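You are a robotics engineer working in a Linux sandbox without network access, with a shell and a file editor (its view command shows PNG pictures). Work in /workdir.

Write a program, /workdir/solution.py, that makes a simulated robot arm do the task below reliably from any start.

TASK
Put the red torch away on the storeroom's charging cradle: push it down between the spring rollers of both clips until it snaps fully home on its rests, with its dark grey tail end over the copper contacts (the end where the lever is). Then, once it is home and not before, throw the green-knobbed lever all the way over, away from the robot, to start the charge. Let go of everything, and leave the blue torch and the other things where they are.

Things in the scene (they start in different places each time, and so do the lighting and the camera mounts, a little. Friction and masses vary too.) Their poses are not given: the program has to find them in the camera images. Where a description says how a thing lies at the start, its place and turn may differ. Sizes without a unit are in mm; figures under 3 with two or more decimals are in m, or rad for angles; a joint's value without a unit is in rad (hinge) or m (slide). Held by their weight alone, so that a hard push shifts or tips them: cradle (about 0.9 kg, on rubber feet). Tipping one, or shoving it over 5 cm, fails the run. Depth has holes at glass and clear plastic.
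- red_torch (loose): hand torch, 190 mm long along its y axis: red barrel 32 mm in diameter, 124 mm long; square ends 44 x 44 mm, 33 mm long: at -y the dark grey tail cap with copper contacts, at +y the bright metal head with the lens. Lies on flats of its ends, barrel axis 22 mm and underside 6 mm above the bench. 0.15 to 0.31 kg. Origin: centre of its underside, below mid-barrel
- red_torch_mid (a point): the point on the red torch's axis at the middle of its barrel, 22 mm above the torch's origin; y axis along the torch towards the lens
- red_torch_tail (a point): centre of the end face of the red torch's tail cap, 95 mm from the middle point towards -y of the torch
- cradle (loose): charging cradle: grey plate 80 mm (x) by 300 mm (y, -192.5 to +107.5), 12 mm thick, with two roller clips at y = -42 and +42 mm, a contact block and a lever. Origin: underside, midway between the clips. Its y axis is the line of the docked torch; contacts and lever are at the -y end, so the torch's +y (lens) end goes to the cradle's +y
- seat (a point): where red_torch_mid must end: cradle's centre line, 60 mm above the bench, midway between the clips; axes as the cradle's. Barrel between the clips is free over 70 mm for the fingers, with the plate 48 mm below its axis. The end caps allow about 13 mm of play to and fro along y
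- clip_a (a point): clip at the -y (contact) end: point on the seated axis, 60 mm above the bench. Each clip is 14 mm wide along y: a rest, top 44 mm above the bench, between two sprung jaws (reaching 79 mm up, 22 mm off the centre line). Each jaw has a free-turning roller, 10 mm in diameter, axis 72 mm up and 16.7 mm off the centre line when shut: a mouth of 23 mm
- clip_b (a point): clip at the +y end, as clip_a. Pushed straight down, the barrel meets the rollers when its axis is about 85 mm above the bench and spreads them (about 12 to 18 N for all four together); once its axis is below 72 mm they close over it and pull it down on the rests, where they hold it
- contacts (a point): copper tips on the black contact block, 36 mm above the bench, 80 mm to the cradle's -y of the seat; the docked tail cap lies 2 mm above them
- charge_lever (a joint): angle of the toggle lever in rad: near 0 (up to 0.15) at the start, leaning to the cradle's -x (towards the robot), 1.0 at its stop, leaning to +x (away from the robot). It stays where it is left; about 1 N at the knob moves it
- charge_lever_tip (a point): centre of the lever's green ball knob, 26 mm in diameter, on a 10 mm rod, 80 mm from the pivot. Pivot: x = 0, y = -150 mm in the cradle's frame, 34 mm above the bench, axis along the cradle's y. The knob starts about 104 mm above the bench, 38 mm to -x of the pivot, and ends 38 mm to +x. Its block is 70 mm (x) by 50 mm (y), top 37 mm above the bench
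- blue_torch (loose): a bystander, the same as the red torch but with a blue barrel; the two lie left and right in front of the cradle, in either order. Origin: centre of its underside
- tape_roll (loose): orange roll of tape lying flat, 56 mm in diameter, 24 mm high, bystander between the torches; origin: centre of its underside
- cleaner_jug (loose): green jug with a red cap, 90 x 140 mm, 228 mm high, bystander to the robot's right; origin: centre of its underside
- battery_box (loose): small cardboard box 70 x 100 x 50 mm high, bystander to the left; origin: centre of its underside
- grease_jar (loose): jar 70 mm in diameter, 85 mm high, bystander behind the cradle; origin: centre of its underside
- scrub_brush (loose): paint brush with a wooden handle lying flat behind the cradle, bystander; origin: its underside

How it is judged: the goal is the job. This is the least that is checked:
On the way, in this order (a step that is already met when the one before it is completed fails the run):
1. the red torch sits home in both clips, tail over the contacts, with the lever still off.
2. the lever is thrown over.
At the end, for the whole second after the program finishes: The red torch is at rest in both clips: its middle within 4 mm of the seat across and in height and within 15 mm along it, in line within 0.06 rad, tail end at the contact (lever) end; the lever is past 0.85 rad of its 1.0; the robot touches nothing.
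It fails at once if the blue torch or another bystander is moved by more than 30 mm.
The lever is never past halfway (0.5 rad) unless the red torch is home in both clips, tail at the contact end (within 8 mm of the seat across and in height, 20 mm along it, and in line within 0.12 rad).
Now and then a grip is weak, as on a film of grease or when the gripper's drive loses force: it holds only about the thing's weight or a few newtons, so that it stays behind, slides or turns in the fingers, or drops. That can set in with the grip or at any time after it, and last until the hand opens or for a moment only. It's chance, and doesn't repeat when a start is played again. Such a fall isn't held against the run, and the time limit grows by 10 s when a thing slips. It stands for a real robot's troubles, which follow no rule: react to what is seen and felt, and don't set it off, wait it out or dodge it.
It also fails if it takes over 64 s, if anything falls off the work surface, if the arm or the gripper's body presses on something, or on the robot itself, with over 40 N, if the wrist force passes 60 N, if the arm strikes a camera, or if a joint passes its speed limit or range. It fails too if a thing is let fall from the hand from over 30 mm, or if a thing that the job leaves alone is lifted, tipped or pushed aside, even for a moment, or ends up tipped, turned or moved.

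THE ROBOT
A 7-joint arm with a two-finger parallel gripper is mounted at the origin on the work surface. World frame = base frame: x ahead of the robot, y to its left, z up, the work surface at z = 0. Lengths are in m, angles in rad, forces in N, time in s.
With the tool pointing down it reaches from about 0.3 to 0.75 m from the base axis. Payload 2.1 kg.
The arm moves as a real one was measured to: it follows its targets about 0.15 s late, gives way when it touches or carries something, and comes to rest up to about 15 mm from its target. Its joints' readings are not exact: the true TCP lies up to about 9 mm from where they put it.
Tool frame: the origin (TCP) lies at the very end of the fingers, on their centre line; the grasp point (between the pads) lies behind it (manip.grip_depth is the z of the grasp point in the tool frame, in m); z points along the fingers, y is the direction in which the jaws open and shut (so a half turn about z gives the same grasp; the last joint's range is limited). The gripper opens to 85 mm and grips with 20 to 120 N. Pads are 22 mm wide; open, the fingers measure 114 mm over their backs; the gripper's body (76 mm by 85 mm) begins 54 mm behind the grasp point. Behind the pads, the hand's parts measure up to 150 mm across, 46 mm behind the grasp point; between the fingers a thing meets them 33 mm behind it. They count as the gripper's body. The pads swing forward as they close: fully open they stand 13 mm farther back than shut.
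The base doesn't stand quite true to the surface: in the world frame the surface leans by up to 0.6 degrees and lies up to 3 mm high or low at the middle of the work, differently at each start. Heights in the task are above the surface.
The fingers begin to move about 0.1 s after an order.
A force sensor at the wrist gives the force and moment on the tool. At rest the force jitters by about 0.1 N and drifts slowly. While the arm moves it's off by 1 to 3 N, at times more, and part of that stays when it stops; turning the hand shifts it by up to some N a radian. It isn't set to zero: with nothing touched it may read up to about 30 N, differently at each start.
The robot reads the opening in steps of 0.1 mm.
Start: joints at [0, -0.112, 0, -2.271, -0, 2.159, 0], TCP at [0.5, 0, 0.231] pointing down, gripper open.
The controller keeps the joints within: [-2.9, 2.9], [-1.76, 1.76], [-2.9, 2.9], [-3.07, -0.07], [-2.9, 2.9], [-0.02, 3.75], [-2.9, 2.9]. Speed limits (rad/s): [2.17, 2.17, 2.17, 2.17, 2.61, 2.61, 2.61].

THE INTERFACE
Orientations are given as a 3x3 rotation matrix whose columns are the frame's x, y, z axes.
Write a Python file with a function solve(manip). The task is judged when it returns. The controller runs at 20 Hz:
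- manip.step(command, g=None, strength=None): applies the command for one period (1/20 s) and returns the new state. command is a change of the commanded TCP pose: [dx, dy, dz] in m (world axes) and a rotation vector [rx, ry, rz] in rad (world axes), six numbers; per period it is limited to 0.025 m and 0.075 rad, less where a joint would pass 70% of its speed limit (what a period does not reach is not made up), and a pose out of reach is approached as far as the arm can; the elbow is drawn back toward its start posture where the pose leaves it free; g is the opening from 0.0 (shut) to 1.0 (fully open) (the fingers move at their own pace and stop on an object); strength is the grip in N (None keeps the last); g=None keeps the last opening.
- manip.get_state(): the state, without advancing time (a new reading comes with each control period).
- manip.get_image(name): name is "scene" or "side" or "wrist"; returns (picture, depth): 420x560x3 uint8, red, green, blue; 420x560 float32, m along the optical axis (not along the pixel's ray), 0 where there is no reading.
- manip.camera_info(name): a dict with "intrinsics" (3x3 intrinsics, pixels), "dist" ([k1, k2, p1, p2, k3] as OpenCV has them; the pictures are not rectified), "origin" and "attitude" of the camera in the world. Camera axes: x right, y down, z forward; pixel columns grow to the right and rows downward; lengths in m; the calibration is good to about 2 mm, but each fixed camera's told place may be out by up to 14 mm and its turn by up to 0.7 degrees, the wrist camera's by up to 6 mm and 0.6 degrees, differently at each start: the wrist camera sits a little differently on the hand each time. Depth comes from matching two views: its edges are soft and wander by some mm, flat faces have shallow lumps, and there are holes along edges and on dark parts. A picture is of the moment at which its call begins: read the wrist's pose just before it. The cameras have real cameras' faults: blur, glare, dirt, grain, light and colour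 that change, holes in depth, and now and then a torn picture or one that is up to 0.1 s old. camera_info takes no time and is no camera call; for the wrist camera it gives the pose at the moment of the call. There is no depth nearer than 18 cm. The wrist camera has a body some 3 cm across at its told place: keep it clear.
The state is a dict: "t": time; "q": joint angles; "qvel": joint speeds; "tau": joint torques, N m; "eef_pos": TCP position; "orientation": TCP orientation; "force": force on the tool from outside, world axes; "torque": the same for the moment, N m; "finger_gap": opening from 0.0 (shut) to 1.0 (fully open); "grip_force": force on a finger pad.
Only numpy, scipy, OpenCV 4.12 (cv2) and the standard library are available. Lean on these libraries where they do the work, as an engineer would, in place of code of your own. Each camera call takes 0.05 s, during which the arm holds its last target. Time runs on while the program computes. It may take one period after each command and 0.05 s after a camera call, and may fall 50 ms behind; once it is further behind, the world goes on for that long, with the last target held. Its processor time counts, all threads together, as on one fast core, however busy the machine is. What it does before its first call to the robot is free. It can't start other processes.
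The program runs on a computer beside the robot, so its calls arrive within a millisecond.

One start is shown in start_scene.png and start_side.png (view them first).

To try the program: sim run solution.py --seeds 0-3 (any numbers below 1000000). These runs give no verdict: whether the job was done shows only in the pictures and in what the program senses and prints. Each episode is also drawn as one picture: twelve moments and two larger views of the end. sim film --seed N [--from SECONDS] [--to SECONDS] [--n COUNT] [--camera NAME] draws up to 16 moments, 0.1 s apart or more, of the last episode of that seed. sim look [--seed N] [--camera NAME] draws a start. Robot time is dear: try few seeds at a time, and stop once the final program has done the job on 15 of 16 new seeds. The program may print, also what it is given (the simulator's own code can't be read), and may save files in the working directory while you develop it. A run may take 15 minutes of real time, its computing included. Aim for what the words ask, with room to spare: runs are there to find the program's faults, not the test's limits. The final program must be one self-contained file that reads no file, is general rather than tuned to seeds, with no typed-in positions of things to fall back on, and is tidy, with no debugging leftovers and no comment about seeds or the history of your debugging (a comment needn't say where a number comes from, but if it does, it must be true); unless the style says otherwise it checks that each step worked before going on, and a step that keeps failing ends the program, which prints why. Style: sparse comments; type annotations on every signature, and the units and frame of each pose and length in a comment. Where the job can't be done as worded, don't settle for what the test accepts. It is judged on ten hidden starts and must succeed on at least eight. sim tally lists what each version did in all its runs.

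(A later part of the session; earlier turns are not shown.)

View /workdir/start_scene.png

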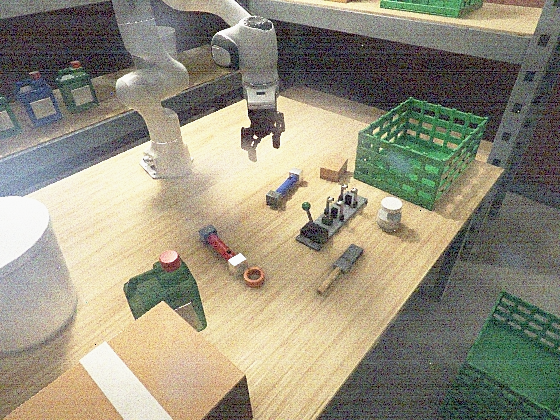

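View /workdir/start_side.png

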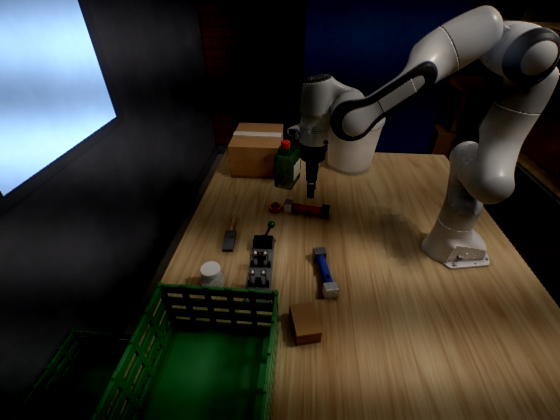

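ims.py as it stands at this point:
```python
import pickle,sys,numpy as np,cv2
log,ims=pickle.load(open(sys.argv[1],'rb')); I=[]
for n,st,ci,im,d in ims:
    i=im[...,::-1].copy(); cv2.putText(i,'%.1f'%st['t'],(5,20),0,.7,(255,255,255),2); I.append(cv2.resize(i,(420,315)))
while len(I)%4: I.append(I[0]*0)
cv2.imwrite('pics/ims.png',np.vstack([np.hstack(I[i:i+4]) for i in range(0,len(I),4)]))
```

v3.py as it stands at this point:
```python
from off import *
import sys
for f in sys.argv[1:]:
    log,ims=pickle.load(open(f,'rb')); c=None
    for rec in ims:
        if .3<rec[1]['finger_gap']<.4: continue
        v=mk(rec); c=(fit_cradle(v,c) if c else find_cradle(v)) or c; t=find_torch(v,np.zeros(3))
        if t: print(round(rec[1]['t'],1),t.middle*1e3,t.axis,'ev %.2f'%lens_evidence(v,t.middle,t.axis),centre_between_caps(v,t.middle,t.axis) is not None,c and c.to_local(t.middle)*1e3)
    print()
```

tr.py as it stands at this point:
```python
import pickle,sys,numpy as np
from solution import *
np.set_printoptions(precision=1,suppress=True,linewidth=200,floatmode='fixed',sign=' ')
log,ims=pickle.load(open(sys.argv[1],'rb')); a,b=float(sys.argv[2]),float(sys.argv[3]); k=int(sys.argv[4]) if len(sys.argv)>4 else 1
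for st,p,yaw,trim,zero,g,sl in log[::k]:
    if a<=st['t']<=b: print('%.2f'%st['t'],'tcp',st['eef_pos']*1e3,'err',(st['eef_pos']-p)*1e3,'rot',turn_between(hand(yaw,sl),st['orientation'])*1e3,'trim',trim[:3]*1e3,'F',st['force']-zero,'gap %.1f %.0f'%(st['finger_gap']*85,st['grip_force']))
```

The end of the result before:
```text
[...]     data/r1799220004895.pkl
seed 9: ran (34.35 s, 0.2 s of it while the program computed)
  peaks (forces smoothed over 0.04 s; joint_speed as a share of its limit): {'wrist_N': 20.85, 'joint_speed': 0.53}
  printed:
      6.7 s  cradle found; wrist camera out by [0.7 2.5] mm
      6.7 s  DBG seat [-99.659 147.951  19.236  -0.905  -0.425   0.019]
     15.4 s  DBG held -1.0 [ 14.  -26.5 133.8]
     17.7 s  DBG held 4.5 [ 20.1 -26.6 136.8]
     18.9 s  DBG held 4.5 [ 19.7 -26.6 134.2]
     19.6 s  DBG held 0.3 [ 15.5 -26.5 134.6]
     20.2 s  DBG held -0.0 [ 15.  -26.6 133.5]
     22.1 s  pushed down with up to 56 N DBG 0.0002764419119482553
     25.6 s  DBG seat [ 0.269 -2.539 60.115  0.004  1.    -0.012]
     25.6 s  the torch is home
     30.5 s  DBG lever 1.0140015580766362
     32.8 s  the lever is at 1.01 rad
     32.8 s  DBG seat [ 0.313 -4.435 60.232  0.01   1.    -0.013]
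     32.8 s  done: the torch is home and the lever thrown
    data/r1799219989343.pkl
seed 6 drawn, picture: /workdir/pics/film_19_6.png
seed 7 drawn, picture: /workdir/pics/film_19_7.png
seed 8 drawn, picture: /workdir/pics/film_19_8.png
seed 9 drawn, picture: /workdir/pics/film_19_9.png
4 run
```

```bash
cd /workdir; python3 ims.py data/r1799219986845.pkl; cp pics/ims.png pics/a.png;  python3 ims.py data/r1799220004895.pkl; python3 v3.py data/r1799219986845.pkl;python3 tr.py data/r1799219986845.pkl 11.5 14.8 2; echo;python3 tr.py data/r1799219986845.pkl 20.2 23.3 2;
```

View /workdir/pics/a.png

View /workdir/pics/ims.png

```text
1.1 [ 535.4562 -163.8124   27.5123] [-0.951  -0.3089 -0.0123] ev 1.09 True [  16.4983 -263.3961   23.6254]
4.3 [ 533.9459 -166.2935   26.7535] [-0.9508 -0.3098 -0.0084] ev 1.05 True [  15.1229 -264.6416   24.0261]
10.8 [ 531.5801 -161.058    25.8751] [-0.9468 -0.3216 -0.0103] ev 1.05 True [  15.0585 -263.1598   23.3186]
26.6 [530.4962  93.5908  65.6446] [ 0.044   0.999  -0.0012] ev 1.59 True [-0.8239 -9.7089 60.5602]
26.6 [530.5065  93.636   65.617 ] [ 0.0434  0.9991 -0.0012] ev 1.56 True [-0.8845 -9.6064 60.5485]
26.7 [530.5533  93.643   65.6229] [ 0.0446  0.999  -0.0013] ev 1.54 True [-1.0949 -9.7827 60.5207]
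34.0 [530.4917  93.6504  65.5666] [ 0.0437  0.999  -0.0001] ev 1.43 True [-0.8166 -9.776  60.6012]
34.3 [530.7007  93.7759  65.6476] [ 0.0455  0.999  -0.0026] ev 1.47 True [-0.9937 -9.6675 60.5393]
34.4 [530.549   93.8009  65.6769] [0.0433 0.9991 0.0013] ev 1.46 True [-0.9684 -9.518  60.5776]

11.52 tcp [ 531.5 -154.7  157.9] err [-0.8  2.0 31.1] rot [ 5.4 19.0 -5.7] trim [-0.0  0.7  1.8] F [ 0.8 -6.2  0.1] gap 56.0 0
11.62 tcp [ 527.3 -158.0  133.3] err [-3.0  0.8 28.1] rot [ 5.1 18.8 -5.4] trim [-0.0  0.7  1.9] F [ 1.7 -6.6  0.7] gap 56.0 0
11.72 tcp [ 524.6 -159.4  110.8] err [-4.7  0.5 23.6] rot [ 4.0 17.6 -3.0] trim [ 0.0  0.7  1.9] F [ 0.6 -6.9  0.8] gap 56.0 0
11.82 tcp [ 523.4 -159.2   91.3] err [-5.6  1.1 17.3] rot [  2.9  15.9   0.0] trim [ 0.1  0.8  1.9] F [ 1.0 -6.3 -0.5] gap 56.0 0
11.92 tcp [ 523.3 -159.1   75.9] err [-5.6  1.3  9.1] rot [  1.6  14.0   2.1] trim [ 0.1  0.7  2.0] F [ 1.7 -5.7  0.4] gap 56.0 0
12.02 tcp [ 524.4 -159.7   66.0] err [-4.6  0.6  0.2] rot [-0.1 11.0  3.3] trim [ 0.4  0.7  2.2] F [ 1.2 -5.7 -0.5] gap 56.0 0
12.12 tcp [ 526.4 -160.4   62.8] err [-2.5 -0.1 -3.0] rot [-1.6  6.7  3.5] trim [ 1.1  0.6  2.7] F [ 1.6 -5.8  0.2] gap 56.0 0
12.22 tcp [ 529.0 -161.1   64.4] err [ 0.1 -0.7 -1.5] rot [-2.2  1.7  3.0] trim [ 1.5  0.7  3.3] F [ 2.1 -5.8  0.9] gap 56.0 0
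12.32 tcp [ 531.7 -161.8   66.6] err [ 2.7 -1.5  0.7] rot [-2.6 -3.9  1.5] trim [ 1.3  0.9  3.5] F [ 2.2 -6.1  0.9] gap 56.0 0
12.42 tcp [ 531.9 -161.9   67.2] err [ 3.0 -1.5  1.4] rot [-2.1 -5.2  0.9] trim [ 0.7  1.2  3.3] F [ 1.4 -6.1  0.9] gap 56.0 0
12.52 tcp [ 531.5 -160.8   66.8] err [ 2.6 -0.5  0.9] rot [-1.1 -4.3  2.3] trim [ 0.2  1.5  3.0] F [ 1.1 -6.0  0.6] gap 56.0 0
12.62 tcp [ 530.9 -159.4   66.0] err [ 1.9  1.0  0.2] rot [ 0.0 -2.6  4.1] trim [-0.3  1.5  2.9] F [ 1.6 -5.5  0.4] gap 56.0 0
12.72 tcp [ 530.3 -159.2   65.6] err [ 1.4  1.1 -0.2] rot [ 0.5 -1.6  3.8] trim [-0.7  1.2  2.8] F [ 1.7 -5.3  0.9] gap 56.0 0
12.82 tcp [ 529.8 -160.3   65.5] err [ 0.9  0.1 -0.3] rot [ 0.6 -1.4  1.6] trim [-0.9  1.1  2.9] F [ 1.8 -5.8  0.9] gap 56.0 0
12.92 tcp [ 529.6 -160.8   65.5] err [ 0.7 -0.5  0.7] rot [ 1.0 -1.4  0.3] trim [-1.1  1.1  3.0] F [-0.1 -0.4  0.1] gap 56.0 0
13.02 tcp [ 529.7 -159.6   65.2] err [ 0.7  0.7  3.5] rot [ 2.1 -1.1  1.6] trim [-1.2  1.2  3.0] F [ 0.5 -0.5  0.3] gap 56.0 0
13.12 tcp [ 527.9 -157.4   63.6] err [-1.0  3.0  6.3] rot [ 4.1  2.7  2.6] trim [-1.3  1.0  3.1] F [-0.6 -0.2  0.4] gap 56.0 0
13.22 tcp [ 526.1 -157.1   61.1] err [-2.8  3.2  9.5] rot [ 5.2  5.0  2.0] trim [-1.2  0.9  3.0] F [-0.3 -0.4 -0.2] gap 56.0 0
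13.32 tcp [ 525.9 -158.9   57.4] err [-3.0  1.4 12.3] rot [ 5.0  4.0 -1.5] trim [-1.1  0.7  3.0] F [ 0.3 -1.5  0.1] gap 56.0 0
13.42 tcp [ 525.8 -159.8   51.5] err [-3.2  0.5 13.1] rot [ 5.1  3.6 -3.2] trim [-1.0  0.7  2.9] F [-0.4 -1.2  0.1] gap 56.0 0
13.52 tcp [ 526.0 -158.3   43.9] err [-2.9  2.0 12.4] rot [ 5.4  4.0 -0.6] trim [-0.8  0.7  2.8] F [-0.8 -1.1 -0.0] gap 56.0 0
13.62 tcp [ 526.4 -156.4   36.2] err [-2.6  3.9 11.1] rot [ 5.1  4.1  3.0] trim [-0.8  0.6  2.7] F [-0.1  0.1 -0.6] gap 56.0 0
13.72 tcp [ 526.0 -157.1   29.1] err [-3.0  3.2  9.7] rot [ 3.8  4.0  2.2] trim [-0.7  0.4  2.7] F [-0.7 -0.4 -1.0] gap 56.0 0
13.82 tcp [ 525.1 -159.7   23.0] err [-3.8  0.6  8.1] rot [ 2.7  3.8 -2.2] trim [-0.5  0.3  2.6] F [ 0.0 -1.0  0.3] gap 56.0 0
13.92 tcp [ 525.1 -160.7   18.0] err [-3.9 -0.4  6.1] rot [ 3.0  3.0 -4.4] trim [-0.2  0.3  2.6] F [-0.3 -1.3 -0.6] gap 56.0 0
14.02 tcp [ 526.2 -158.8   14.3] err [-2.8  1.5  3.4] rot [ 3.9  2.0 -1.1] trim [ 0.2  0.3  2.4] F [-0.2 -0.8 -0.7] gap 56.0 0
14.12 tcp [ 527.6 -156.6   12.0] err [-1.3  3.7  1.2] rot [ 4.1  1.0  4.0] trim [ 0.6 -0.1  2.2] F [-0.2  0.3 -0.4] gap 56.0 0
14.22 tcp [ 528.3 -157.1   11.5] err [-0.6  3.2  0.6] rot [ 2.8  0.3  5.7] trim [ 0.9 -0.8  2.1] F [-0.9 -0.6  0.0] gap 56.0 0
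14.32 tcp [ 529.0 -158.4   12.0] err [ 0.1  2.0  1.2] rot [ 2.4 -1.3  2.7] trim [ 0.9 -0.8  2.1] F [-0.8 -0.5  0.0] gap 56.0 0
14.42 tcp [ 529.3 -159.8   12.4] err [ 0.3  0.5  1.6] rot [ 2.0 -2.4 -0.8] trim [ 0.9 -0.8  2.1] F [-0.1 -0.9 -0.4] gap 42.9 0
14.52 tcp [ 529.6 -159.6   12.8] err [ 0.7  0.7  2.0] rot [ 1.4 -2.7  1.3] trim [ 0.9 -0.8  2.1] F [-1.0 -0.2 -2.1] gap 29.5 81
14.62 tcp [ 529.7 -159.8   12.8] err [ 0.8  0.5  1.9] rot [ 0.4 -2.6  3.1] trim [ 0.9 -0.8  2.1] F [-0.2 -0.1  1.8] gap 29.5 80
14.77 tcp [ 529.8 -159.8   12.8] err [ 0.8  0.6  0.2] rot [ 0.4 -2.7  1.4] trim [ 0.8 -0.9  1.9] F [-0.5 -0.5  1.7] gap 29.5 80

20.22 tcp [ 527.7   99.5  101.4] err [-3.8 -3.0  1.3] rot [ 0.3 12.3 -4.1] trim [ 2.3 -2.2  3.2] F [-0.0 -3.6 -3.2] gap 29.5 79
20.37 tcp [ 528.7  103.7   96.0] err [-2.8  1.2 -4.2] rot [ 1.9  8.9  1.1] trim [ 2.7 -2.0  4.0] F [-0.7 -3.7 -3.5] gap 29.5 79
20.47 tcp [ 530.3  104.4   97.1] err [-1.2  1.9 -3.1] rot [ 2.3  5.2  1.0] trim [ 3.2 -2.3  4.8] F [-1.4 -3.6 -2.7] gap 29.5 79
20.57 tcp [ 533.3  102.1   99.1] err [ 1.9 -0.4 -1.1] rot [ 2.1  0.1 -3.6] trim [ 3.3 -2.6  5.3] F [-0.7 -4.8 -2.3] gap 29.5 79
20.67 tcp [ 534.2  100.1   99.9] err [ 2.7 -2.3 -0.3] rot [ 0.8 -1.7 -5.8] trim [ 2.9 -2.4  5.5] F [-0.8 -5.1 -2.5] gap 29.5 79
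20.77 tcp [ 533.9  101.6   99.9] err [ 2.4 -0.9 -0.3] rot [ 0.6 -1.7 -2.7] trim [ 2.3 -2.0  5.6] F [-0.8 -4.7 -2.3] gap 29.5 79
20.87 tcp [ 533.3  104.1   99.8] err [ 1.8  1.6 -0.4] rot [ 0.6 -1.5  2.0] trim [ 1.9 -2.0  5.6] F [-0.8 -3.8 -2.5] gap 29.5 79
20.97 tcp [ 533.0  103.8   99.6] err [ 1.5  1.3 -0.6] rot [ 0.2 -1.1  1.7] trim [ 1.6 -2.3  5.7] F [-1.0 -3.5 -2.2] gap 29.5 79
21.07 tcp [ 533.3  100.5   99.6] err [ 1.9 -1.9 -0.6] rot [-1.0 -1.0 -3.9] trim [ 1.2 -2.4  5.8] F [-0.7 -5.1 -2.9] gap 29.5 79
21.22 tcp [ 533.3   99.0   99.7] err [ 1.8 -3.4 -0.5] rot [-1.7 -1.1 -6.2] trim [ 0.9 -1.9  6.0] F [-0.9 -4.9 -2.5] gap 29.5 79
21.32 tcp [ 532.7  100.9   99.9] err [ 1.2 -1.6  1.5] rot [-1.8 -1.2 -2.6] trim [ 0.5 -1.3  6.0] F [ 0.0  0.3 -0.1] gap 29.5 79
21.42 tcp [ 531.4  103.0   99.3] err [-0.1  0.5  4.4] rot [-2.1  0.3  1.6] trim [ 0.4 -1.1  6.1] F [ 0.5  1.2  0.8] gap 29.5 79
21.52 tcp [ 528.4  102.2   96.8] err [-3.1 -0.3  5.4] rot [-3.2  5.6  1.3] trim [ 0.5 -1.2  6.1] F [-0.2  1.2 -0.1] gap 29.5 79
21.62 tcp [ 527.2   99.6   94.1] err [-4.3 -2.8  6.2] rot [-4.1  7.0 -2.7] trim [ 0.8 -1.1  6.1] F [-0.5 -0.0 -1.1] gap 29.5 79
21.72 tcp [ 528.4   98.9   91.6] err [-3.1 -3.6  7.1] rot [-3.5  4.3 -4.4] trim [ 1.1 -0.8  6.0] F [ 0.3 -0.0 -0.0] gap 29.5 79
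21.82 tcp [ 528.8  100.6   88.2] err [-2.7 -1.9  7.2] rot [-2.6  3.0 -1.7] trim [ 1.4 -0.6  5.8] F [ 0.5 -0.1 -0.2] gap 29.5 79
21.92 tcp [ 528.7  102.9   84.3] err [-2.7  0.4  6.9] rot [-1.9  2.7  2.1] trim [ 1.6 -0.5  5.7] F [ 0.3  1.2 -0.2] gap 29.5 79
22.02 tcp [ 529.0  102.9   80.4] err [-2.5  0.4  6.5] rot [-1.6  2.7  1.9] trim [ 1.8 -0.5  5.5] F [-0.1  1.4  0.3] gap 29.5 79
22.12 tcp [ 530.7  101.3   77.6] err [-0.8 -1.1  7.2] rot [-1.2 -0.8 -1.4] trim [ 2.0 -0.5  5.4] F [-3.5  3.7 11.0] gap 29.5 81
22.22 tcp [ 530.7  101.6   77.6] err [ 0.3 -0.9 10.7] rot [-1.4 -0.9 -0.7] trim [ 2.0 -0.5  5.4] F [-5.0 -0.5 10.6] gap 29.5 80
22.32 tcp [ 530.4  101.6   77.4] err [ 1.0 -0.9 13.9] rot [-1.8 -0.5 -0.5] trim [ 2.0 -0.5  5.4] F [-2.8 -0.3 14.0] gap 29.5 80
22.42 tcp [ 530.5  101.6   77.0] err [ 1.6 -0.9 17.0] rot [-1.7 -3.0 -0.3] trim [ 2.0 -0.5  5.4] F [-1.5 -0.5 16.0] gap 29.5 81
22.52 tcp [ 530.8  101.6   76.1] err [ 1.8 -1.0 19.7] rot [-1.2 -7.8 -0.3] trim [ 2.0 -0.5  5.4] F [-1.1 -0.1 16.4] gap 29.5 81
22.62 tcp [ 530.5  101.7   74.8] err [ 1.6 -0.9 21.8] rot [ -0.5 -11.7  -0.0] trim [ 2.0 -0.5  5.4] F [-0.4 -0.2 15.2] gap 29.5 81
22.72 tcp [ 530.5  101.7   71.5] err [ 1.6 -0.9 22.1] rot [ -0.1 -13.3  -0.0] trim [ 2.0 -0.5  5.4] F [  0.4   0.1  11.2] gap 29.5 81
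22.82 tcp [ 529.9  101.9   64.3] err [ 1.0 -0.7 18.3] rot [ -0.0 -10.4   0.2] trim [ 2.0 -0.5  5.4] F [ 1.8  1.4  2.6] gap 29.5 80
22.92 tcp [ 528.6  102.1   52.5] err [-0.7 -0.5 10.0] rot [-0.3 -4.4  0.7] trim [ 2.0 -0.5  5.4] F [-22.8  -7.9  55.2] gap 29.5 87
23.02 tcp [ 528.7  101.9   52.9] err [-0.6 -0.7 10.4] rot [-0.9 -3.7  0.4] trim [ 2.0 -0.5  5.4] F [-4.1 -1.0 13.8] gap 29.5 82
23.12 tcp [ 528.7  101.9   52.9] err [-0.4 -0.4  6.3] rot [-0.9 -3.7  0.4] trim [ 2.0 -0.5  5.4] F [-4.6 -0.7 13.4] gap 29.5 82
23.22 tcp [ 528.9  101.8   53.0] err [ 0.0 -0.2  2.2] rot [-0.9 -3.9  0.7] trim [ 2.0 -0.5  5.4] F [-5.7 -0.6 12.3] gap 29.5 82
```

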